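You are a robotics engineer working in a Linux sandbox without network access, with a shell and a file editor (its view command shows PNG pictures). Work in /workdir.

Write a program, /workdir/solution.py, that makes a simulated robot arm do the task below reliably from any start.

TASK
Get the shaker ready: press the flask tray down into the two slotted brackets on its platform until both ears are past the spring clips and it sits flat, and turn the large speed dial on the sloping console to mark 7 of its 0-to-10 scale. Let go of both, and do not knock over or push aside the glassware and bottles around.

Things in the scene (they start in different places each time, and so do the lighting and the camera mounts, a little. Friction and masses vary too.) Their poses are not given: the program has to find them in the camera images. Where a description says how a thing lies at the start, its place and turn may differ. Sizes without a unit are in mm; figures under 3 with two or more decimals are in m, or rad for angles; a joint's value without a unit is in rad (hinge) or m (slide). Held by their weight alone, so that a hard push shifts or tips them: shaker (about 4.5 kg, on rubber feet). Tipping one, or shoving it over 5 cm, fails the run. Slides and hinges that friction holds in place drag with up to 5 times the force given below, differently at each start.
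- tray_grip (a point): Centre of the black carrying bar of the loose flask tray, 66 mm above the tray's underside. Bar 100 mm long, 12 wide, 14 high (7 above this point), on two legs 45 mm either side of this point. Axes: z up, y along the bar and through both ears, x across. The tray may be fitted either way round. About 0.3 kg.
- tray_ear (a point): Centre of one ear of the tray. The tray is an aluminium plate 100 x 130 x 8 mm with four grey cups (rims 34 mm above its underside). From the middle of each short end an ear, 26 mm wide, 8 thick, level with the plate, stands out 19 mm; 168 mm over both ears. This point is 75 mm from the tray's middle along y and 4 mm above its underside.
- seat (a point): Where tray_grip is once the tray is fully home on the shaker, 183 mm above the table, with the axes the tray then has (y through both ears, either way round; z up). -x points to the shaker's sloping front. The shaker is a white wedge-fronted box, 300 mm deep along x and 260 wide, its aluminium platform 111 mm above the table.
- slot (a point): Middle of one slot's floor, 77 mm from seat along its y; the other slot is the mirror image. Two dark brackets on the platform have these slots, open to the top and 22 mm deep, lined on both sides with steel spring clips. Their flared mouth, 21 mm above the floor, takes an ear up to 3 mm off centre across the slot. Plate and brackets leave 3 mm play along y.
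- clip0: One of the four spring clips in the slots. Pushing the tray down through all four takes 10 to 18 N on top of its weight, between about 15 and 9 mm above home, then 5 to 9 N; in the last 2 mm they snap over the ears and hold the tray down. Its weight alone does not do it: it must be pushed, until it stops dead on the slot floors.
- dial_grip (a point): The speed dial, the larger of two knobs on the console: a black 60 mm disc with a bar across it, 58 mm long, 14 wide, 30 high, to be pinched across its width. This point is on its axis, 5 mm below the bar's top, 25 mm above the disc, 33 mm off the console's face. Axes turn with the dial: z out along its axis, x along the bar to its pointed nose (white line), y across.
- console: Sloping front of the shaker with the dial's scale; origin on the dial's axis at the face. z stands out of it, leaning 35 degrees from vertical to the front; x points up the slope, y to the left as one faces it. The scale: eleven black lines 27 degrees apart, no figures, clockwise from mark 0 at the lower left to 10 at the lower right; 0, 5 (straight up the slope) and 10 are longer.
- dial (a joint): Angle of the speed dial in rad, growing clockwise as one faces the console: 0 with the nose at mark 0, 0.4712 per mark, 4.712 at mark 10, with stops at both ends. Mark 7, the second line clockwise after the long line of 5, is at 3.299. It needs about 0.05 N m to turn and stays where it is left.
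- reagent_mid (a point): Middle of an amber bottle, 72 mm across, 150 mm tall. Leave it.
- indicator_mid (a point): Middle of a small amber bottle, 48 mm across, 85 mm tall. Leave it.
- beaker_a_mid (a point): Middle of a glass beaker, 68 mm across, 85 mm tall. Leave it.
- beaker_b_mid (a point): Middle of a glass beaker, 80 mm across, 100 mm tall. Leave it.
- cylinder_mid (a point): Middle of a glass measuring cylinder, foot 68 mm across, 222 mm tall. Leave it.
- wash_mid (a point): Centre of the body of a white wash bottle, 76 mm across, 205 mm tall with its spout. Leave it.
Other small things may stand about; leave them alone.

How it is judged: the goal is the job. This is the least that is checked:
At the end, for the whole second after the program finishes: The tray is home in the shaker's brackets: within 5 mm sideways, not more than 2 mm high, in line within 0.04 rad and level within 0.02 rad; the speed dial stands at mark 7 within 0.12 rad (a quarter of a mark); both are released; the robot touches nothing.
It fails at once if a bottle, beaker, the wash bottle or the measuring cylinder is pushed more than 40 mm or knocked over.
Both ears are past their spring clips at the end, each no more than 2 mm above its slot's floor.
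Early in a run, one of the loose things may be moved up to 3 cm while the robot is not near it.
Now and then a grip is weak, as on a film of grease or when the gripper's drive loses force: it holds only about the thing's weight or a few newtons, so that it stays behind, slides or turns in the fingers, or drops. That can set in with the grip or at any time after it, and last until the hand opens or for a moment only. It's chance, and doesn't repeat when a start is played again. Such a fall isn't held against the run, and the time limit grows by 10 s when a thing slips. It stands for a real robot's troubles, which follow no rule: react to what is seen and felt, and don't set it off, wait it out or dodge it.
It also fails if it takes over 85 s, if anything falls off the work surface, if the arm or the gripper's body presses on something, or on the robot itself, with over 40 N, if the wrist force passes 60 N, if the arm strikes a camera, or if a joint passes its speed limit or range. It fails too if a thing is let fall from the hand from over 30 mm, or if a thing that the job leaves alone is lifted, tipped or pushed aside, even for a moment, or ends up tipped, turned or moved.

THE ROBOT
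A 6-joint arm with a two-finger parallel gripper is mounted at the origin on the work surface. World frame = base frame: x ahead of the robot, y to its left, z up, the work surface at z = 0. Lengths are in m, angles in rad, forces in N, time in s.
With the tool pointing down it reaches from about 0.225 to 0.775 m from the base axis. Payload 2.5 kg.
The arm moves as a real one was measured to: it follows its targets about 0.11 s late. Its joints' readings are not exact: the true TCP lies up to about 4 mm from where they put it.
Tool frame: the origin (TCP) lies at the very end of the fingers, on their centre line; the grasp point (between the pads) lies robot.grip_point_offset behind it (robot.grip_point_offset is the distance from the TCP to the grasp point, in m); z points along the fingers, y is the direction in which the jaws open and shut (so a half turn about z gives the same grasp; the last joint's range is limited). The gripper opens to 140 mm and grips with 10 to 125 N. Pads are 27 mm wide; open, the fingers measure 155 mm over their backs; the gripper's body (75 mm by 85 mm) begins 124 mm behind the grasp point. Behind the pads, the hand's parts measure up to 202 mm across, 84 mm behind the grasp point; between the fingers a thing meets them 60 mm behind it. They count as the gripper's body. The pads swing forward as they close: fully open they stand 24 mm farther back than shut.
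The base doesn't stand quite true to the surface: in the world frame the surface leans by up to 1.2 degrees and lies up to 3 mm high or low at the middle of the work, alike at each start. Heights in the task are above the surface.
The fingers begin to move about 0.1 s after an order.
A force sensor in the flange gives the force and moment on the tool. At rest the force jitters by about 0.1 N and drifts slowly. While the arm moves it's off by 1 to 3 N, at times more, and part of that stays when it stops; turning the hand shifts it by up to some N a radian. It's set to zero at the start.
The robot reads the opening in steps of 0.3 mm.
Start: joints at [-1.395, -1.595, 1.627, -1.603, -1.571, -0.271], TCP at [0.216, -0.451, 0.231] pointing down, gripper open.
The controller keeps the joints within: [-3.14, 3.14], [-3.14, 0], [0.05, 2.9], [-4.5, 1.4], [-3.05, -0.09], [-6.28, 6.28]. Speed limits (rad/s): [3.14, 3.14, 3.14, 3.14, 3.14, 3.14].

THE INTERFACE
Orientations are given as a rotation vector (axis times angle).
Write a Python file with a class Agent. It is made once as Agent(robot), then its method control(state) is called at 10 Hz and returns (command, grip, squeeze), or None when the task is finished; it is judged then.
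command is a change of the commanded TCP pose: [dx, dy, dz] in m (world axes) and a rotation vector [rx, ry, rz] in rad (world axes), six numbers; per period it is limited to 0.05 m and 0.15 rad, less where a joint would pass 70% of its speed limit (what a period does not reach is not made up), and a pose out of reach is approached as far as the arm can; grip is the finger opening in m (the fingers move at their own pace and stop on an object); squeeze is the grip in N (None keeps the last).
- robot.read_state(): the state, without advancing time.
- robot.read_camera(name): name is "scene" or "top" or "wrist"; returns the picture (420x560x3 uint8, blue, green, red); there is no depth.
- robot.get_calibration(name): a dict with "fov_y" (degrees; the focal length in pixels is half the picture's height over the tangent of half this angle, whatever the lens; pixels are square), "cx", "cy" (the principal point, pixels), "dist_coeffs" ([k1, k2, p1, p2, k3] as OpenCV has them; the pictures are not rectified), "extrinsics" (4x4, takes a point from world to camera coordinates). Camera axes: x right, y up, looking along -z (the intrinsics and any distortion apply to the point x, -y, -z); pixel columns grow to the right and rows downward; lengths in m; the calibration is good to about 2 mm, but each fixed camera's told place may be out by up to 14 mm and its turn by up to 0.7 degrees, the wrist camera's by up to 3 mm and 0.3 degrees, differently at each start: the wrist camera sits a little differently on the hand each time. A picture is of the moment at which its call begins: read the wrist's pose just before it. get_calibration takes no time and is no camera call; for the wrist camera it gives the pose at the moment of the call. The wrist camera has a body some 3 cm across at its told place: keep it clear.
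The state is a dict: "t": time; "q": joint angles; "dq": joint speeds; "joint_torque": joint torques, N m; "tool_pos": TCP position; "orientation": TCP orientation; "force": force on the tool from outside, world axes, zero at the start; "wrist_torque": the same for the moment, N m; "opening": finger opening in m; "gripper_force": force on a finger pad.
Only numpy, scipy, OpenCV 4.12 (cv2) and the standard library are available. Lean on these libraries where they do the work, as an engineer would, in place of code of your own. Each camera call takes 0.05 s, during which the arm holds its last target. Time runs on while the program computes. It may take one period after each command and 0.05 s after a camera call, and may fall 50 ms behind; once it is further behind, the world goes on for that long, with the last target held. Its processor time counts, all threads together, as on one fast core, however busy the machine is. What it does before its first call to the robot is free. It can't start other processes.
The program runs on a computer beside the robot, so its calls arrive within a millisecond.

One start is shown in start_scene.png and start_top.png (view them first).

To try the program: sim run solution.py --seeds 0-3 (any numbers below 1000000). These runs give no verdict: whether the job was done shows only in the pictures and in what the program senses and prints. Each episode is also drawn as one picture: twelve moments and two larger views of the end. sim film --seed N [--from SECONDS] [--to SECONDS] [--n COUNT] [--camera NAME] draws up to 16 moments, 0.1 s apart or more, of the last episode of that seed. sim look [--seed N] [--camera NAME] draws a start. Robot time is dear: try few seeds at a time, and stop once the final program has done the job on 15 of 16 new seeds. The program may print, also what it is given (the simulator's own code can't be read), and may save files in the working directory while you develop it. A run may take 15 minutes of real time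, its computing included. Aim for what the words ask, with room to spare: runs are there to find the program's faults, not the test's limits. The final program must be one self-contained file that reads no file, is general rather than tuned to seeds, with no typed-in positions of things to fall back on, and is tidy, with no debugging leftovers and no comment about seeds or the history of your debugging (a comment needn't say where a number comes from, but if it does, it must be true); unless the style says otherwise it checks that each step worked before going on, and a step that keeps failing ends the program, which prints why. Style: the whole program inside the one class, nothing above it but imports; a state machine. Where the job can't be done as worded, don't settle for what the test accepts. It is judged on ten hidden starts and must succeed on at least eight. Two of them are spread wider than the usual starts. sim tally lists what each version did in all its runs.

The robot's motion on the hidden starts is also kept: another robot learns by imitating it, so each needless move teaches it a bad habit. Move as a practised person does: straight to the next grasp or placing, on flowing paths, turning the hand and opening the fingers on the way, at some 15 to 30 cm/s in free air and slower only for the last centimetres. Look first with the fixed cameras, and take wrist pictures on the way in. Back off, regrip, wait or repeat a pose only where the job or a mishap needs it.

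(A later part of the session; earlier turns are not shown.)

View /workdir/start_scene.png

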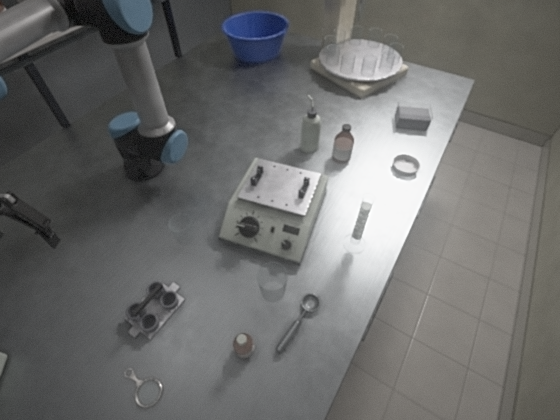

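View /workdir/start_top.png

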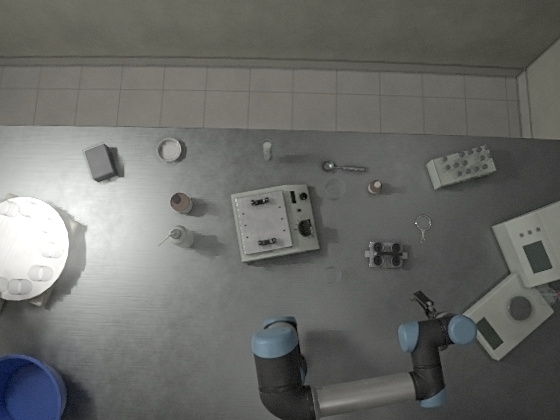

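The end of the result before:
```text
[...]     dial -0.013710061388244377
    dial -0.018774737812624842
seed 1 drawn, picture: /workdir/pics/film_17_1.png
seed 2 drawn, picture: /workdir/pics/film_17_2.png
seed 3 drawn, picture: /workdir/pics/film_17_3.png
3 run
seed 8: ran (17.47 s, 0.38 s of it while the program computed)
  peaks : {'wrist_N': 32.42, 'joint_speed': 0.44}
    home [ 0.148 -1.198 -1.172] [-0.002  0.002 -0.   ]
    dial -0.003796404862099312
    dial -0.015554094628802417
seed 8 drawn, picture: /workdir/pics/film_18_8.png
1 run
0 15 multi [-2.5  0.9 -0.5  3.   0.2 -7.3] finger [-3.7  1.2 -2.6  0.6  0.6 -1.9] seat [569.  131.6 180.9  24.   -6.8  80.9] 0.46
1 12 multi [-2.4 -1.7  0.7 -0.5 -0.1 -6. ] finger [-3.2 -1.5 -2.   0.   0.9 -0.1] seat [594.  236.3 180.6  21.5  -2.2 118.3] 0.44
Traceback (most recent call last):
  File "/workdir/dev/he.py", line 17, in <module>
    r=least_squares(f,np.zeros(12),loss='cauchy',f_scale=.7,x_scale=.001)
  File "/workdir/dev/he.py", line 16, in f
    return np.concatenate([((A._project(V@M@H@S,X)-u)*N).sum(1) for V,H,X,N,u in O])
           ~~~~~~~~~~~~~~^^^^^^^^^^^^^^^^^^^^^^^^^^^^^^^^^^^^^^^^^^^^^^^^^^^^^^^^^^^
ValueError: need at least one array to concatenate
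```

```bash
cd /workdir; python3 dev/he.py 3 8; python3 dev/show.py 2 3.6 6; for s in 1 3 8; do echo; python3 dev/show.py $s 0 99 | grep 'turn_dial\|withdraw' | awk 'NR%5==1'; done;  python3 dev/show.py 3 0 99 | grep 'press\|release_tray'; sim film --seed 2 --from 4.2 --to 6 --n 8
```

View /workdir/pics/film_17_2.png

```text
3 11 multi [-1.1  0.4 -0.1  1.8 -0.6 -3.6] finger [-2.   0.5 -3.1 -0.8  0.9  2.1] seat [550.  243.3 181.7  23.3  -4.5 103.7] 0.47
8 12 multi [-2.1 -0.5  0.6 -2.3  0.3 -1. ] finger [-3.3 -0.3 -2.1  0.   0.6 -0.6] seat [626.8 148.3 179.9  24.5  -2.7 111.9] 0.52
3.69 reach_tray p 579.8 -263.7 72.2 e -0.5 0.0 -24.0 F -2.3 -0.9 0.7 o 45.1 0 q6 2.70
3.79 reach_tray p 579.4 -263.6 58.9 e -0.2 0.0 -17.1 F -2.6 -0.2 0.3 o 45.1 0 q6 2.70
3.89 reach_tray p 579.2 -263.5 49.0 e -0.0 -0.0 -9.9 F -2.1 0.0 0.1 o 45.1 0 q6 2.70
3.99 grip_tray p 579.1 -263.5 42.5 e 0.1 -0.1 -3.5 F -1.7 -0.0 -0.4 o 45.1 0 q6 2.70
4.09 grip_tray p 579.0 -263.5 39.6 e 0.1 -0.1 -0.6 F -1.3 -0.8 0.3 o 45.1 0 q6 2.70
4.19 grip_tray p 579.1 -263.6 39.1 e 0.0 -0.0 -0.0 F -1.9 -0.5 0.8 o 22.7 0 q6 2.70
4.29 grip_tray p 579.3 -263.8 39.4 e -0.1 0.2 -0.3 F -1.8 -0.8 3.8 o 8.8 80 q6 2.70
4.39 carry_tray p 579.3 -263.8 39.4 e -0.1 0.2 6.7 F -1.9 -1.1 3.7 o 8.8 80 q6 2.70
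4.49 carry_tray p 578.9 -263.4 40.2 e 0.3 -0.2 19.9 F -2.1 0.5 -4.2 o 8.8 79 q6 2.70
4.59 carry_tray p 578.7 -263.3 46.9 e 0.5 -0.3 34.1 F -2.3 -0.0 -4.7 o 8.8 79 q6 2.70
4.74 carry_tray p 578.8 -263.3 62.7 e 0.4 -0.3 46.4 F -1.8 -0.3 -5.7 o 8.8 79 q6 2.70
4.84 carry_tray p 578.8 -263.3 81.8 e 0.3 -0.2 55.2 F -1.8 1.3 -5.0 o 10.2 51 q6 2.70
4.94 carry_tray p 579.2 -263.6 108.4 e -0.0 0.0 56.7 F -1.9 -0.9 -3.8 o 10.2 43 q6 2.70
5.09 carry_tray p 579.2 -263.6 140.2 e -0.0 0.0 52.8 F -1.8 -0.9 -6.1 o 10.2 28 q6 2.70
5.19 find_tray p 579.3 -263.7 164.9 e -0.1 2.4 55.9 F -1.8 -0.5 -1.6 o 0.0 0 q6 2.70
5.29 find_tray p 579.8 -264.1 187.7 e -0.6 2.8 33.2 F -2.5 0.7 2.3 o 0.0 0 q6 2.70
5.39 find_tray p 579.4 -263.8 192.7 e -0.2 2.5 28.2 F -3.0 0.0 0.1 o 22.4 0 q6 2.70
5.49 nd p 579.2 -263.6 193.0 e 0.0 2.3 27.8 F -2.6 0.1 0.1 o 44.4 0 q6 2.70

13.12 turn_dial p 627.5 72.7 73.9 e -0.9 1.8 -3.0 F -3.3 -0.1 -1.0 o 45.1 0 q6 2.03
13.62 turn_dial p 626.7 74.3 70.9 e -0.1 0.2 -0.1 F -2.6 -2.5 0.6 o 11.9 42 q6 2.04
14.22 turn_dial p 626.6 74.5 71.1 e 0.0 -0.1 -0.3 F -5.4 0.2 5.4 o 11.9 42 q6 2.54
14.78 turn_dial p 626.7 75.0 71.4 e -0.1 -0.5 -0.5 F -4.1 5.1 6.4 o 11.9 42 q6 3.22
15.38 turn_dial p 627.0 75.3 71.5 e -0.4 -0.9 -0.7 F 1.0 8.3 6.8 o 11.9 42 q6 3.93
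15.97 turn_dial p 627.4 75.4 71.4 e -0.8 -1.0 -0.6 F 5.6 10.7 4.6 o 11.9 42 q6 4.55
16.48 turn_dial p 627.5 75.4 71.4 e -0.9 -1.0 -0.5 F 7.5 11.0 3.2 o 11.9 42 q6 4.74
17.23 withdraw p 637.2 55.7 101.1 e 6.5 -12.1 19.6 F -0.1 5.6 -0.3 o 45.1 0 q6 4.73

12.89 turn_dial p 540.5 76.8 73.7 e -0.1 0.9 -1.4 F 0.1 -1.2 -1.9 o 45.1 0 q6 1.89
13.39 turn_dial p 540.5 77.5 72.5 e -0.1 0.1 -0.1 F -0.4 -3.1 0.7 o 11.9 42 q6 1.90
13.99 turn_dial p 540.3 77.8 72.7 e 0.1 -0.2 -0.3 F -4.4 -1.8 6.7 o 11.9 42 q6 2.40
14.54 turn_dial p 540.3 78.3 73.1 e 0.1 -0.7 -0.7 F -5.3 2.0 10.2 o 11.9 43 q6 3.08
15.14 turn_dial p 540.7 78.8 73.3 e -0.3 -1.2 -0.9 F -0.7 7.0 11.5 o 11.9 42 q6 3.78
15.74 turn_dial p 541.4 78.9 73.3 e -1.0 -1.3 -1.0 F 6.7 9.1 5.9 o 11.9 42 q6 4.49
16.29 turn_dial p 541.7 78.8 73.2 e -1.3 -1.2 -0.8 F 9.0 9.5 3.3 o 11.9 42 q6 4.87
17.04 withdraw p 541.4 73.0 79.3 e 4.3 -16.5 24.0 F -1.9 0.3 -0.7 o 45.1 0 q6 4.90

12.43 turn_dial p 640.8 -16.7 72.6 e -0.5 1.4 -2.3 F 1.6 6.1 1.7 o 45.1 0 q6 2.84
12.93 turn_dial p 640.4 -15.3 70.5 e -0.1 0.0 -0.2 F 2.6 5.7 4.2 o 12.2 42 q6 2.84
13.53 turn_dial p 640.7 -14.9 70.7 e -0.4 -0.4 -0.4 F 7.1 7.0 5.4 o 12.2 42 q6 3.34
14.07 turn_dial p 641.3 -14.5 70.8 e -1.0 -0.8 -0.5 F 12.4 11.0 1.4 o 12.2 42 q6 4.03
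14.68 turn_dial p 641.6 -14.6 70.6 e -1.3 -0.7 -0.3 F 17.3 8.1 -2.5 o 12.2 42 q6 4.59
15.38 withdraw p 640.3 -15.2 70.2 e 1.6 -3.8 5.7 F 6.2 3.1 -1.7 o 34.2 0 q6 4.73
15.93 withdraw p 652.0 -42.3 111.2 e 3.7 -9.1 13.9 F 7.4 3.0 -1.8 o 45.1 0 q6 4.71
7.29 press_tray p 549.5 240.6 199.3 e 0.7 1.8 -7.7 F -1.1 -2.4 -5.3 o 8.8 79 q6 3.08
7.44 press_tray p 549.7 241.8 194.8 e 0.5 0.6 -7.1 F -1.1 -2.1 -3.8 o 8.8 79 q6 3.08
7.54 press_tray p 550.0 242.3 191.3 e 0.1 0.2 -7.0 F 0.4 -2.0 -3.8 o 8.8 79 q6 3.08
7.64 press_tray p 549.9 242.4 187.4 e 0.1 0.1 -5.6 F -0.4 -2.2 -4.0 o 8.8 79 q6 3.08
7.74 press_tray p 549.9 242.4 184.2 e 0.1 0.1 -4.4 F -0.2 -2.3 -3.9 o 8.8 79 q6 3.08
7.84 press_tray p 549.8 242.4 181.6 e 0.1 0.1 -3.8 F -0.4 -2.2 -4.0 o 8.8 79 q6 3.08
7.94 press_tray p 549.8 242.4 179.5 e 0.1 0.1 -3.7 F -0.4 -2.1 -3.4 o 8.8 79 q6 3.08
8.04 press_tray p 549.7 242.4 177.5 e 0.1 0.1 -3.7 F -0.2 -1.8 -3.4 o 8.8 79 q6 3.08
8.14 press_tray p 549.7 242.4 175.5 e 0.1 0.1 -3.7 F -0.6 -1.8 -3.4 o 8.8 79 q6 3.08
8.24 press_tray p 549.6 242.7 173.6 e 0.1 -0.2 -3.8 F -1.2 -0.6 -2.0 o 8.8 79 q6 3.08
8.34 press_tray p 549.8 242.7 171.9 e -0.1 -0.2 -4.1 F -0.7 -1.6 2.1 o 8.8 79 q6 3.08
8.44 press_tray p 549.9 242.7 170.2 e -0.2 -0.2 -4.3 F -0.5 -1.1 3.5 o 8.8 80 q6 3.08
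8.54 press_tray p 549.7 242.7 167.9 e -0.1 -0.1 -3.4 F -0.2 -1.2 -1.8 o 8.8 79 q6 3.08
8.64 press_tray p 549.6 242.7 166.0 e 0.0 -0.1 -2.6 F -0.6 -0.5 -1.6 o 8.8 79 q6 3.08
8.74 press_tray p 549.5 242.7 164.5 e 0.1 -0.1 -2.0 F -0.6 -0.1 -1.5 o 8.8 79 q6 3.08
8.84 press_tray p 549.5 242.7 163.4 e 0.1 -0.1 -1.5 F -0.9 -0.4 -1.5 o 8.8 79 q6 3.08
8.94 press_tray p 549.5 242.7 162.5 e 0.1 -0.1 -1.2 F -0.4 -0.3 -1.4 o 8.8 79 q6 3.08
9.04 press_tray p 549.4 242.7 161.8 e 0.1 -0.1 -1.1 F -0.4 -0.2 -1.4 o 8.8 79 q6 3.08
9.14 press_tray p 549.4 242.7 161.2 e 0.1 -0.1 -1.1 F -0.5 -0.9 -1.5 o 8.8 79 q6 3.08
9.24 press_tray p 549.3 242.6 160.3 e 0.2 -0.1 -0.8 F 0.6 -0.7 -8.0 o 8.8 78 q6 3.08
9.34 press_tray p 549.1 242.6 159.5 e 0.4 -0.0 -0.6 F -1.1 -1.0 -6.8 o 8.8 79 q6 3.08
9.44 press_tray p 549.1 242.6 158.9 e 0.4 -0.0 -0.6 F -1.9 -0.8 -2.7 o 8.8 79 q6 3.08
9.54 press_tray p 549.2 242.7 158.8 e 0.3 -0.1 -1.1 F -3.9 -1.1 2.5 o 8.8 80 q6 3.08
9.64 press_tray p 549.3 242.8 158.7 e 0.1 -0.2 -1.6 F -5.3 -0.8 8.1 o 8.8 80 q6 3.08
9.74 press_tray p 549.4 242.8 158.5 e -0.0 -0.3 -2.0 F -6.2 -1.4 13.5 o 8.8 81 q6 3.08
9.84 press_tray p 549.6 242.9 158.4 e -0.2 -0.3 -2.5 F -7.3 -1.3 19.0 o 8.8 81 q6 3.08
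9.94 press_tray p 549.8 243.0 158.3 e -0.4 -0.4 -3.0 F -8.3 -1.4 24.9 o 8.8 82 q6 3.08
10.04 release_tray p 549.9 243.0 158.2 e -0.5 -0.5 -2.9 F -9.5 -1.2 29.9 o 8.8 83 q6 3.08
10.14 release_tray p 550.1 243.1 158.1 e -0.7 -0.5 -2.8 F -10.4 -1.5 33.1 o 8.8 83 q6 3.08
picture: /workdir/pics/part_0_2.png
```

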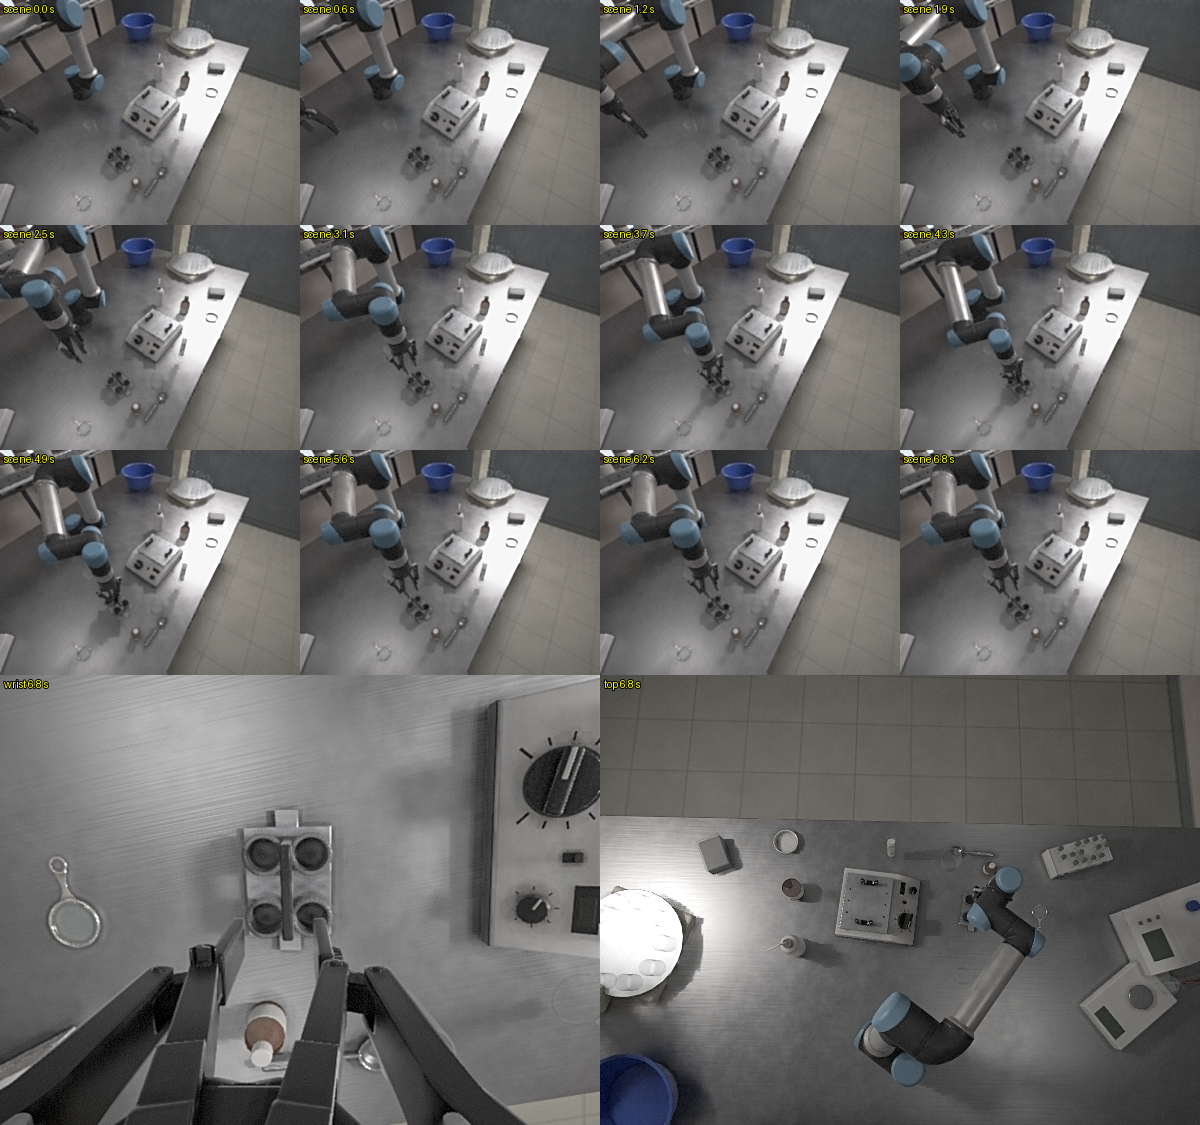

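```bash
cd /workdir; cat > dev/tune.py <<'E'
from off import *
from itertools import product
import sys
A=agent();self=A
def tray(k):
    cups = list(product((-k['cx'], k['cx']), (-k['cy'], k['cy'])))
    parts = [(self._box((-k['ex'], k['ex']), (-k['ey'], k['ey']), (-58,)), self.METAL),(self._box((-k['px'], k['px']), (-k['py'], k['py']), (-58,)), self.METAL)]
    parts += [(self._drum(x, y, 23, (-58, -32)), self.VAGUE) for x, y in cups]
    parts += [(self._drum(x, y, k['r'], (k['cz'],)), self.DARK) for x, y in cups]
    parts += [(self._box((-6, 6), (y - 5, y + 5), (-58, -7)), self.VAGUE) for y in (-45, 45)]
    return parts + [(self._box((-k['bx'], k['bx']), (-k['by'], k['by']), (-k['bz'], k['bz'])), self.DARK)]
def shaker(k):
    fittings = []
    for mark in range(11):
        outer, half = (44.7, 0.9) if mark % 5 else (51.5, 1.2)
        fittings.append((self._apply(self._spin((5 - mark) * self.MARK), self._box((37, outer), (-half, half), (0,))), self.DARK))
    fittings += [(self._box((k['d0'], k['d1']), (k['d2'], k['d3']), (0,)), self.DARK),
                 (self._box((k['s0'], k['s1']), (k['s2'], k['s3']), (0, k['s4'])), self.DARK),
                 (self._drum(k['kx'], k['ky'], k['kr'], (k['k0'], k['k1'])), self.DARK),
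                 (self._drum(0, 0, k['dr'], (0, k['dz'])), self.DARK),
                 (self._drum(0, 0, 29, (8, 38)), self.VAGUE)]
    parts = [(self._apply(self.console, corners), shade) for corners, shade in fittings]
    parts.append((self._box((-k['px'], k['px']), (-k['py'], k['py']), (-72,)), self.METAL))
    parts += [(self._drum(x, y, k['hr'], (-72,)), self.DARK) for x, y in product((-70, 70), (-45, 0, 45))]
    for ys in ((-k['y1'], -k['y0']), (k['y0'], k['y1'])):
        parts += [(self._box((-k['x1'], k['x1']), ys, (-72, -66)), self.DARK),
                  (self._box((-20, -11), ys, (-66, -44)), self.VAGUE),(self._box((11, 20), ys, (-66, -44)), self.VAGUE),
                  (self._box((-k['x1'], -k['x0']), ys, (-72, k['top'])), self.DARK),(self._box((k['x0'], k['x1']), ys, (-72, k['top'])), self.DARK)]
    return parts
w=sys.argv[1];F=[]
for n in(0,1,2,3,8):
    L,P=log(n)
    for q in P:
        l=L[q[4]]
        if q[0]!='wrist' or l['seen'][w]<l['st']['t'] or (n==0 and q[3]['t']>10):continue
        A.mount=l['mount'];p=pic(A,*q[:4])
        if w=='tray':
            if q[3]['t']>1.6:F.append((p,l['tray']))
        else:F.append((A._without(p,A.tray_model,l['tray']),l['seat']))
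F=F[::2]
mk,k={'tray':(tray,dict(cx=26,cy=36,ex=13,ey=84,px=50,py=65,r=18,cz=-32,bx=6,by=50,bz=7)),'shaker':(shaker,dict(d0=16.5,d1=37.5,d2=-149.3,d3=-101.3,s0=3,s1=19,s2=-76,s3=-66,s4=5,kx=-20,ky=-125,kr=14,k0=1,k1=16,dr=32,dz=3,px=88,py=107,hr=3.2,y0=68.5,y1=85.5,x0=20,x1=32,top=-44))}[w]
def cost(k):
    m=mk(k);c=[]
    for p,T in F:
        X,N,d=A._edges(p,m,T);s,ok=A._find_steps(p,A._project(p.view@T,X),N,d,2.5);c.append(np.where(ok,s*s/(s*s+1),.9))
    return np.concatenate(c).mean()
print(len(F),cost(k))
for step in(2,1,1,.5,.5,.5,.25,.25):
    F=[(p,A._fit(p,mk(k),T,A.RESTING,(3,2.5))[0]) for p,T in F];c=cost(k)
    for n in k:
        for sg in(1,-1):
            while (c2:=cost({**k,n:k[n]+sg*step}))<c-2e-4:k[n]+=sg*step;c=c2
print(c,k)
E
export OMP_NUM_THREADS=1 OPENBLAS_NUM_THREADS=1; python3 dev/tune.py tray & python3 dev/tune.py shaker; wait; python3 dev/pv.py 8 2.3 7 9.8 13.5
```

View /workdir/pics/a.png

```text
31 0.3140735534757815
0.18791895643322445 {'cx': 26, 'cy': 36, 'ex': 13, 'ey': 84, 'px': 49.5, 'py': 65, 'r': 18.25, 'cz': -31.5, 'bx': 5.5, 'by': 48.25, 'bz': 4.5}
31 0.2657620253276643
0.1467957790357184 {'d0': 16.25, 'd1': 37.5, 'd2': -149.8, 'd3': -100.3, 's0': 4.5, 's1': 20, 's2': -76.75, 's3': -67.5, 's4': 4.5, 'kx': -18, 'ky': -125, 'kr': 14, 'k0': 0.25, 'k1': 14.75, 'dr': 33, 'dz': 2, 'px': 88.75, 'py': 106.75, 'hr': 3.45, 'y0': 68.5, 'y1': 85.5, 'x0': 18.25, 'x1': 32, 'top': -44.5}
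```

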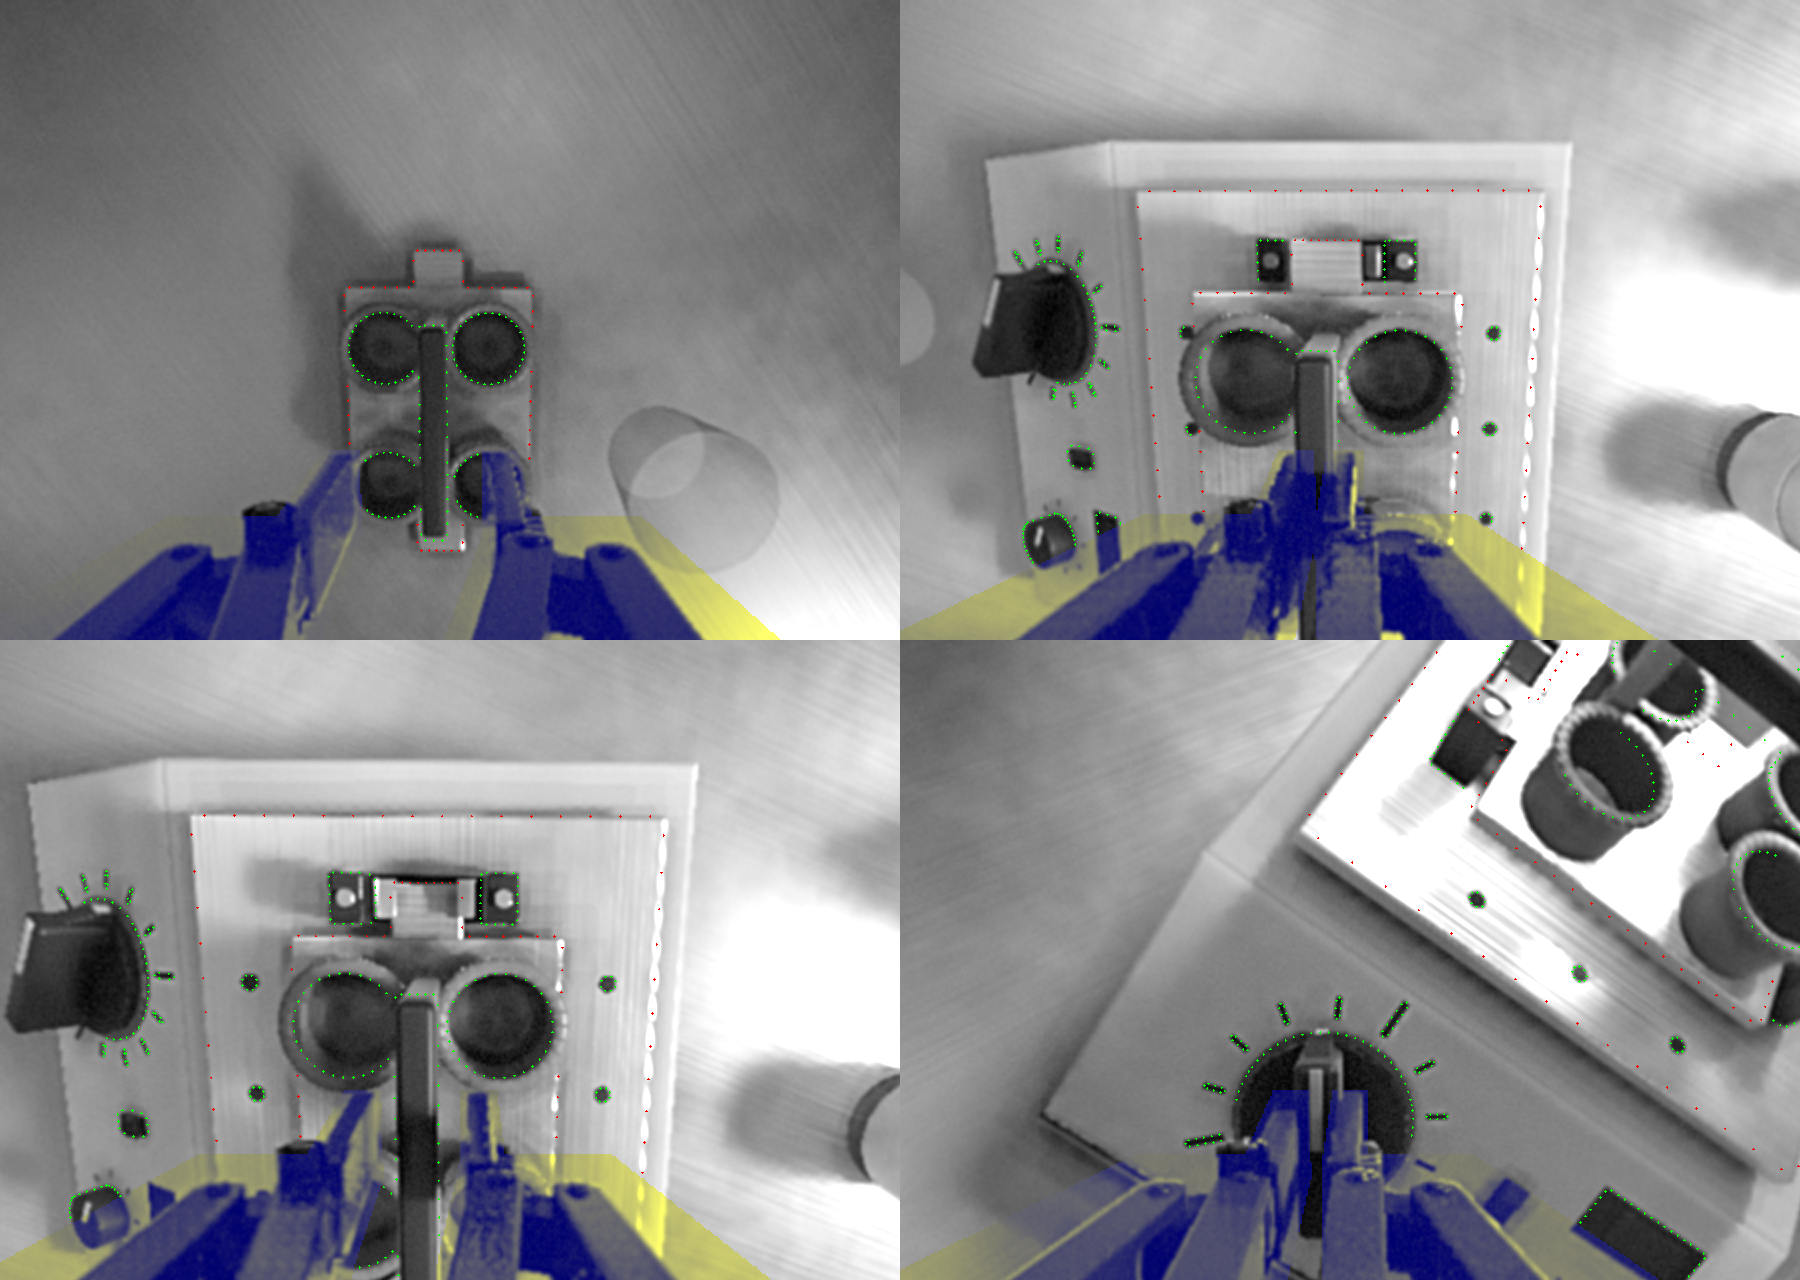

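```bash
cd /workdir; cat > dev/edit.py <<'E'
s=open('solution.py').read()
def rep(a,b):
    global s
    assert s.count(a)==1,(s.count(a),a)
    s=s.replace(a,b)
def between(a,b,new):
    global s
    i=s.index(a);j=s.index(b,i);s=s[:i]+new+s[j:]
def save(): open('solution.py','w').write(s)
E
cat > /tmp/e.py <<'E'
from edit import *
rep('(-50, 50), (-65, 65)','(-49.5, 49.5), (-65, 65)')
rep('self._drum(x, y, 18, (-32,))','self._drum(x, y, 18.25, (-32,))')
rep('self._box((-6, 6), (-50, 50), (-7, 7))','self._box((-5.5, 5.5), (-48.3, 48.3), (-4.5, 4.5))')
rep('self._box((-6, 6), (y - 5, y + 5), (-58, -7))','self._box((-5, 5), (y - 3, y + 3), (-58, -7))')
between('        fittings += [','        parts = [(self._apply(self.console','''        fittings += [(self._box((16.3, 37.5), (-149.8, -100.3), (0,)), self.DARK),    # display
                     (self._box((4.5, 20), (-76.7, -67.5), (0, 4.5)), self.DARK),     # switch
                     (self._drum(-18, -125, 14, (0, 15)), self.DARK),                 # small knob
                     (self._drum(0, 0, 33, (0, 2)), self.DARK),                       # dial
                     (self._drum(0, 0, 29, (8, 38)), self.VAGUE)]                     # its bar's sweep
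''')
rep('(-88, 88), (-107, 107)','(-88.8, 88.8), (-106.8, 106.8)')
rep('x, y, 3.2,','x, y, 3.5,')
between('            parts += [(self._box((-32, 32)','        return parts\n\n    def _model_hand','''            parts += [(self._box((-32, 32), ys, (-72, -66)), self.DARK),              # slot floor
                      (self._box((-32, -20), ys, (-72, -44.5)), self.DARK),           # posts
                      (self._box((20, 32), ys, (-72, -44.5)), self.DARK),
                      (self._box((-22, -11), ys, (-66, -44.5)), self.VAGUE),          # clips
                      (self._box((11, 22), ys, (-66, -44.5)), self.VAGUE)]
''')
rep('''    LOOSE = (''','''    SLID = (0.001, 0.01, 0.01, 0.1, 0.002, 0.005)
    FALLEN = (''')
rep('''0.003, 0.003, 0.004)
''','''0.003, 0.003, 0.004)
    PAD_BIAS = (0.001, 0, 0.0026)   # from the pads' outline in a picture to their nominal place
''')
rep('''    DIAL_WIDTH = 0.014
''','''    DIAL_WIDTH = 0.014
    DIAL_TOLERANCE = 0.06
''')
rep('''    TRIES = 4
''','''    SIDE_FORCE = 8              # beyond this, the hand gives way to the dial
    TRIES = 4
''')
rep('''        self.seen = {"tray": -np.inf, "shaker": -np.inf, "dial": -np.inf}
''','''        self.way_round = None       # the seated tray in the seat's frame
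        self.seen = {"tray": -np.inf, "shaker": -np.inf}
''')
between('    def _reach_tray','    # ------------------------------------------------------- goals','''    def _reach_tray(self):
        """Swoop onto the tray's bar, steering by wrist pictures."""
        grasp = self._choose_grasp()
        for remaining, command in self._approach(lambda: self.tray @ grasp, self._see_tray):
            if remaining < 0.06 and not self._fresh("tray"):
                return self._retry("the tray is not under the hand", self._find_tray)
            yield command
        return self._grip_tray

    def _grip_tray(self):
        """Pinch the bar, and settle which way round the tray goes in."""
        yield from self._close(self.TRAY_SQUEEZE)
        if not self._holds(self.BAR_WIDTH):
            return self._retry("the fingers missed the tray's bar", self._find_tray)
        if self.now["gripper_force"] < self.TRAY_SQUEEZE / 4:
            return self._retry("the grip on the tray is weak", self._find_tray)
        self.held = np.linalg.inv(self._hand()) @ self.tray
        if self._tray_is_over_slots():
            self.way_round = self._spin(0 if self.tray[:3, 1] @ self.seat[:3, 1] > 0 else np.pi)
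            return self._press_tray
        spin = self._choose_way_round(self._yaw(self.target))[1]
        self.way_round = self._spin(spin if self.held[0, 1] > 0 else spin + np.pi)
        return self._carry_tray

    def _carry_tray(self):
        """Lift the tray over what stands in the way and bring its ears just above the slots."""
        start = self.target
        tray = start @ self.held
        over_platform = np.linalg.norm((tray - self.seat)[:2, 3]) < 0.08
        height = self.SEAT_HEIGHT + 0.07 if over_platform else self.CARRY_HEIGHT
        rise = max(height - tray[2, 3], 0.02)

        def route():
            home = self._home()
            return [start, self._raised(start, 0.2 * rise), self._raised(start, rise),
                    self._back(home, height - self.SEAT_HEIGHT),
                    self._back(home, 0.05), self._back(home, 0.033)]

        for _, command in self._follow(route, self._see_carried, end_speed=0.04):
            if not self._holds(self.BAR_WIDTH):
                yield from self._brake()
                return self._retry("the tray slipped out of the fingers", self._find_tray)
            yield command
        self._see_carried()
        if not (self._fresh("tray", 3) and self._fresh("shaker", 1.5)):
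            return self._retry("ears and slots are not in view", self._carry_tray)
        return self._press_tray

    def _press_tray(self):
        """Push the ears through the clips, slowing as they resist, until the tray stops dead."""
        home, held, up = self._home(), self.held, self.seat[:3, 2]
        height = (self.target - home)[:3, 3] @ up
        free, push, periods = self.now["force"], 0.0, 0
        while push < self.PRESS_FORCE:
            periods += 1
            if periods % 4 == 0 and push < self.PRESS_FORCE / 2:
                self._see_held(self._picture("wrist"))
            slid = np.linalg.norm((self.held - held)[:3, 3])
            if slid > 0.005 or height < -0.009 or not self._holds(self.BAR_WIDTH):
                return self._retry("the tray slid in the fingers", self._find_tray)
            speed = np.interp(height, (0, 0.005, 0.024, 0.03), (0.01, 0.018, 0.018, 0.04))
            height -= self.PERIOD * max(speed * min(1 - push / self.PRESS_FORCE, 1), 0.005)
            yield self._go(self._pose(height * up) @ home, max_turn=0.01)
            push = (self.now["force"] - free) @ up
        self.tray = self._hand() @ self.held
        if self._offset(self.seat, self.tray)[0][2] > 0.016:
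            yield self._go(self._hand())
            return self._retry("the ears caught on the brackets", self._carry_tray)
        return self._release_tray

    def _release_tray(self):
        """Let go, and see that the tray stays down."""
        yield from self._open()
        picture = self._picture("wrist")
        self._see_tray(picture)
        self._see_shaker(picture)
        shift, turn = self._offset(self.seat @ self.way_round, self.tray)
        if np.linalg.norm(shift[:2]) > 0.005 or shift[2] > 0.002 or np.abs(turn).max() > 0.03:
            return self._retry("the tray is not home", self._find_tray)
        return self._reach_dial

    def _find_tray(self):
        """After a mishap: let go, and look for the tray wherever and however it now lies."""
        yield from self._open()
        yield from self._wait(0.3)
        self.target = self._hand()
        for name in ("wrist", "scene", "top"):
            tray = self._locate_fallen(self._picture(name))
            if tray is not None:
                self.tray, self.seen["tray"] = tray, self.robot.read_state()["t"]
                return self._reach_tray
        if self.target[2, 3] < self.CARRY_HEIGHT:
            yield from self._move([self._back(self.target, 0.1)])
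        return self._retry("no camera shows the tray lying with its bar up", self._find_tray)

    def _reach_dial(self):
        """Arc over to the dial and come in along its axis, the camera on the side of its nose."""
        if self.dial is None:
            return self._find_dial
        for remaining, command in self._approach(lambda: self._dial_grasp(self.dial), self._see_shaker):
            if remaining < 0.05 and not self._fresh("shaker", 1.5):
                return self._retry("the console is not in view", self._find_dial)
            yield command
        return self._turn_dial

    def _turn_dial(self):
        """Pinch the dial's bar and turn it to the mark, giving way to side forces."""
        yield from self._close(self.DIAL_SQUEEZE)
        free = self.now["force"]
        way = np.array([self.target @ self._spin(angle)
                        for angle in np.linspace(0, self.DIAL_GOAL - self.dial, 4)])
        self.dial = None
        for _, command in self._follow(lambda: way):
            if not self._holds(self.DIAL_WIDTH):
                break
            yield command
            force = self.now["force"] - free
            excess = force * (1 - self.SIDE_FORCE / max(np.linalg.norm(force), self.SIDE_FORCE))
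            way[:, :3, 3] += 2.5e-5 * excess
        yield from self._wait(self.PERIOD)
        return self._release_dial

    def _release_dial(self):
        """Let go and read the dial, while the fingers are still there to correct it."""
        yield from self._open()
        self._see_shaker()
        if self.dial is not None and not self._dial_is_set():
            return self._retry("the dial is off its mark", self._reach_dial)
        return self._withdraw

    def _withdraw(self):
        """Back clear of the dial and confirm its setting."""
        yield from self._move([self._back(self.target, 0.06)])
        self._see_shaker()
        if not self._dial_is_set():
            return self._retry("the dial is not seen on its mark", self._reach_dial)
        return self._finish()

    def _find_dial(self):
        """Read the dial from another side, where the light falls differently."""
        sides = np.array((2, 5, 0, 7)) * self.MARK
        trouble = "the dial's white line doesn't show"
        self.dial = None
        view = self._back(self._dial_grasp(sides[self.failures.get(trouble, 0) % len(sides)]), 0.12)
        yield from self._move([self._back(self.target, 0.08), view], self._see_shaker)
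        if self.dial is None:
            return self._retry(trouble, self._find_dial)
        return self._finish() if self._dial_is_set() else self._reach_dial

    def _finish(self):
        print(f"Done: the tray is home and the dial reads {self.dial / self.MARK:.2f}.")

''')
rep('''        turning, spin = min(options)
        return turning, self._spin(spin)
''','''        return min(options)
''')
rep('''            return np.hypot(1.3 * self._wrap(yaw - self._yaw(self.target)), self._choose_way_round(yaw)[0])
''','''            later = 0 if self._tray_is_over_slots() else self._choose_way_round(yaw)[0]
            return np.hypot(1.3 * self._wrap(yaw - self._yaw(self.target)), later)
''')
between('    def _holds','    # ------------------------------------------------------------- sightings','''    def _holds(self, width):
        """Whether the fingers stand on something this wide; the pads give a few mm."""
        return width - 0.007 < self.now["opening"] < width + 0.003

    def _fresh(self, thing, seconds=0.8):
        return self.now["t"] - self.seen[thing] < seconds

    def _tray_is_over_slots(self):
        ears = self._apply(np.linalg.inv(self.seat) @ self.tray, self._box((0,), (-75, 75), (-62,)))
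        return np.abs(np.abs(ears[:, :2]) - (0, 0.075)).max() < 0.004

    def _dial_is_set(self):
        return self.dial is not None and abs(self.dial - self.DIAL_GOAL) < self.DIAL_TOLERANCE

''')
rep('''    def _true_wrist_camera(self):
''','''    def _locate_fallen(self, picture):
        """Look for the tray about where it was last seen: flat first, then ever more tilted."""
        x, y, _ = self.tray[:3, 3]
        best = self._fit(picture, self.tray_model, self.tray, self.RESTING)
        for tilt, directions in ((0, 1), (0.35, 6), (0.7, 8)):
            if best[1] > 0.8:
                break
            leans = [(tilt * np.cos(angle), tilt * np.sin(angle), 0)
                     for angle in np.linspace(0, 2 * np.pi, directions, endpoint=False)]
            for height in np.linspace(self.GRIP_HEIGHT, self.SEAT_HEIGHT + 0.01, 3):
                guesses = [self._pose((x, y, height), lean) @ self._spin(yaw)
                           for lean, yaw in product(leans, np.radians(np.arange(0, 180, 15)))]
                for _, pose in self._search(picture, self.tray_model, guesses, 0.22, 0.006)[:5]:
                    for _ in range(3):
                        pose, support = self._fit(picture, self.tray_model, pose, self.FALLEN)
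                    if support > best[1] and 0.05 < pose[2, 3] < 0.22 and pose[2, 2] > 0.65:
                        best = pose, support
        return best[0] if best[1] > self.SUPPORT + 0.1 else None

    def _true_wrist_camera(self):
        """The pads' true place on the hand is known, so their picture tells the camera's."""
''')
rep('self._pose((0.0, 0, 0.0))','self._pose(self.PAD_BIAS)')
between('    def _see_carried','    def _see_shaker','''    def _see_held(self, picture):
        """Measure how the tray sits in the fingers, in which it may have slid or swung."""
        self.tray = picture.hand @ self.held
        tray, support = self._fit(picture, self.tray_model, self.tray, self.HELD)
        for slide, swing in product((0, -0.014, 0.014), (0, -0.2, 0.2)):
            if support > self.SUPPORT + 0.1:
                break
            guess = self.tray @ self._pose((0, 0, slide), (swing, 0, 0))
            other, other_support = self._fit(picture, self.tray_model, guess, self.SLID)
            if other_support > support + 0.1:
                tray, support = other, other_support
        if support > self.SUPPORT:
            self.tray, self.seen["tray"] = tray, self.now["t"]
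            self.held = np.linalg.inv(picture.hand) @ tray

    def _see_carried(self):
        picture = self._picture("wrist")
        self._see_held(picture)
        self._see_shaker(picture)

''')
rep('''self.dial, self.seen["dial"] = dial, self.now["t"]''','self.dial = dial')
rep('''        self.speed = 0.0
        self.state = self._look()''','''        self.command = np.zeros(6)
        self.state = self._look()''')
rep('''                return next(self.state), self.grip, self.squeeze
''','''                self.command = next(self.state)
                return self.command, self.grip, self.squeeze
''')
between('    def _go','    def _close','''    def _go(self, pose, max_turn=0.149):
        """The command that takes the target to this pose, or as far as one period allows."""
        shift = pose[:3, 3] - self.target[:3, 3]
        turn = Rotation.from_matrix(pose[:3, :3] @ self.target[:3, :3].T).as_rotvec()
        shift /= max(np.linalg.norm(shift) / 0.045, 1)
        turn /= max(np.linalg.norm(turn) / max_turn, 1)
        position = self.target[:3, 3] + shift
        self.target = self._pose(rotvec=turn) @ self.target
        self.target[:3, 3] = position
        return np.r_[shift, turn]

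    def _wait(self, seconds):
        for _ in range(round(seconds / self.PERIOD)):
            yield np.zeros(6)

    def _brake(self):
        for _ in range(2):
            yield self._go(self._pose(self.command[:3] / 2.5) @ self.target)

''')
between('    def _follow','    def _coordinates','''    def _approach(self, goal, look):
        """Bring the open fingers onto a bar at goal(), along their own axis."""
        start = self.target
        shift, turn = self._offset(goal(), start)
        astride = np.linalg.norm(shift[:2]) + 0.02 * np.linalg.norm(turn) < 0.014
        beside_bar = min(np.linalg.norm(shift), np.linalg.norm((start - self.tray)[:3, 3])) < 0.06
        way_out = [self._back(start, 0.08)] if beside_bar and not astride else []
        stand_offs = (-shift[2] / 2, 0) if astride else (0.12, 0.04, 0)
        return self._follow(lambda: [start, *way_out, *(self._back(goal(), d) for d in stand_offs)], look)

    def _move(self, corners, look=None):
        way = [self.target, *corners]
        for _, command in self._follow(lambda: way, look):
            yield command

    def _follow(self, route, look=None, end_speed=0.0):
        """Fly a spline that rounds the corners of route(), which look() may shift on the way.

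        Yields the distance that remains and the command."""
        corners = self._coordinates(route())
        degree = min(2, len(corners) - 1)
        knots = np.pad(np.linspace(0, 1, len(corners) - degree + 1), degree, mode="edge")
        progress, speed, remaining, since_look = 0.0, 0.0, 1.0, 0
        while True:
            since_look += 1
            if look and remaining > 0.015 and since_look >= (3 if remaining < 0.25 else 5):
                look()
                since_look = 0
            shift = self._coordinates(route()) - corners
            shift[:, 5] = self._wrap(shift[:, 5] / self.TURN_LENGTH) * self.TURN_LENGTH
            lag = np.linalg.norm(shift, axis=1).max()
            allowed = np.clip(lag * 0.05 / max(remaining - 0.05, 0.05), 0.004, 0.015)
            corners += shift * allowed / max(lag, allowed)

            spline = BSpline(knots, corners, degree)
            ahead = np.linspace(progress, 1, 100)
            distance, limit = self._speed_limit(spline(ahead), end_speed)
            if lag > allowed and remaining < 0.1:
                limit /= 2
            speed = max(min(limit, speed + self.ACCELERATION * self.PERIOD), 0.02)
            progress = np.interp(speed * self.PERIOD, distance, ahead)
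            remaining = max(distance[-1] - speed * self.PERIOD, 0)
            yield remaining, self._from_coordinates(spline(progress))
            if remaining == 0 and lag <= allowed:
                return

    def _speed_limit(self, path, end_speed):
        """Distances along a path, and the speed from which its bends and its end can be met."""
        steps = np.diff(path, axis=0)
        lengths = np.linalg.norm(steps, axis=1) + 1e-12
        distance = np.r_[0, np.cumsum(lengths)]
        bends = np.linalg.norm(np.diff(steps / lengths[:, None], axis=0), axis=1) / lengths[1:]
        speeds = np.r_[np.sqrt(self.CORNERING / (bends + 1e-6)), end_speed]
        half_period = self.BRAKING * self.PERIOD / 2
        limits = np.sqrt((speeds + half_period) ** 2 + 2 * self.BRAKING * distance[1:]) - half_period
        return distance, min(self.SPEED, limits.min())

''')
rep('''    BRAKING = 0.35
''','''    BRAKING = 0.4
    CORNERING = 1.3
''')
import edit
edit.s=edit.s.replace(', command in self._',', pose in self._').replace('yield command','yield self._go(pose)').replace('remains and the command.','remains and the next pose.')
save()
E
PYTHONPATH=dev python3 /tmp/e.py; sed -i "s/if l\['seen'\]\['dial'\]>=s\['t'\]/if l['dial'] is not None/" dev/show.py
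cat > dev/t3.py <<'E'
from off import *
import sys
rng=np.random.default_rng(0)
for n in sys.argv[1:]:
    L,P=log(n);A=agent();o={'T':[],'H':[],'S':[]}
    for q in P[2:]:
        l=L[q[4]]
        if q[0]!='wrist':continue
        A.mount=l['mount'];p=pic(A,*q[:4]);A.now=q[3]
        def test(p,m,T):
            T1,s=A._fit(p,m,T,A.RESTING);r=''
            for k in range(3):
                G=A._turned(A._pose((*rng.uniform(-.035,.035,2),0))@T,rng.normal()*.03);F=A._track(p,m,G,A.RESTING)
                r+='-' if F is None else '+' if np.linalg.norm((F-T1)[:3,3])<.004 else 'X'
            return '%d%s'%(s*100,r)
        if 'reach_tray' in l['name']:o['T'].append(test(p,A.tray_model,l['tray']))
        else:
            if 'carry' in l['name'] or 'press' in l['name']:
                r='%d'%(100*A._fit(p,A.tray_model,l['tray'],A.HELD)[1])
                for k in range(3):
                    A.held=l['held']@A._pose((0,rng.uniform(-.004,.004),rng.uniform(0,.018)),(rng.uniform(-.2,.2),0,0));A.seen['tray']=-1;A._see_held(p)
                    e=np.linalg.norm(((A.held-l['held'])@[0,.075,-.062,1])[:3])
                    r+='-' if A.seen['tray']<0 else '+' if e<.003 else 'X'
                o['H'].append(r)
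            o['S'].append(test(A._without(p,A.tray_model,l['tray']),A.shaker_model,L[-1]['seat']))
    for k in o:print(n,k,*o[k])
E
export OMP_NUM_THREADS=1 OPENBLAS_NUM_THREADS=1; for s in 0 1 3 8; do python3 dev/t3.py $s & done; wait
```

```text
8 T 0--- 0--- 0--- 39--X 98+++ 95+++ 95+++
8 H 86XX+ 89X++ 84+++ 84+X+ 78+++ 77+++ 80++X 78++X 82X++ 75+++
8 S 0--- 0--- 0--- 0--- 0--- 0--- 0--- 94--- 99+++ 98+++ 97+++ 97+++ 96+++ 98+++ 99+++ 98+++ 98+-+ 97++- 97--- 97++- 96+-+ 98--+ 96-++ 94--+ 95+++
0 T 0--- 96--- 99+++ 97+++ 97+++ 92+++ 90+++
0 H 82XXX 85+++ 85X++ 85X++ 85X+X 90+X+ 88X+X 90++X 80XX+ 89+++ 90++X 87+X+
0 S 0--- 0--- 0--- 0--- 0--- 0--- 100--+ 98--- 97--- 99+++ 100+++ 98+++ 96+++ 96+++ 97+++ 96+++ 96+++ 95--- 94--- 92--- 92--- 93--- 92--- 98--- 91--- 92---
3 T 18--X 23--- 18--- 30--- 97+++ 92+++
3 H 86+X+ 81++X 88+++ 93+++ 93X+X 92+X+ 90+X+ 89X++ 87+++ 86+++ 81+++
3 S 0--- 0--- 0--- 0--- 0--- 0--- 91--- 91--- 98--- 99+++ 100+++ 94+++ 95+++ 98+++ 99+++ 96--- 98-+- 99--+ 91-+- 96--- 94--- 96--- 98+-- 98--- 98+-+ 96--- 96+++ 97+-+
1 T 0--- 0--- 96+++ 98+++ 94+++ 86+++ 87+++ 85+++
1 H 83+++ 78X-X 83X++ 81+++ 86+++ 88+XX 88X+X 86X++ 89++X 85+++ 83X++ 85+++
1 S 0--- 0--- 0--- 0--- 0--- 0--- 0--- 100--- 98+-+ 96+++ 98+++ 98+++ 93+++ 93+++ 95+++ 96+++ 96+++ 97+++ 90--- 78--- 90--- 90--- 93--- 96+++ 97+-+ 96-++ 96+-- 95+++
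```

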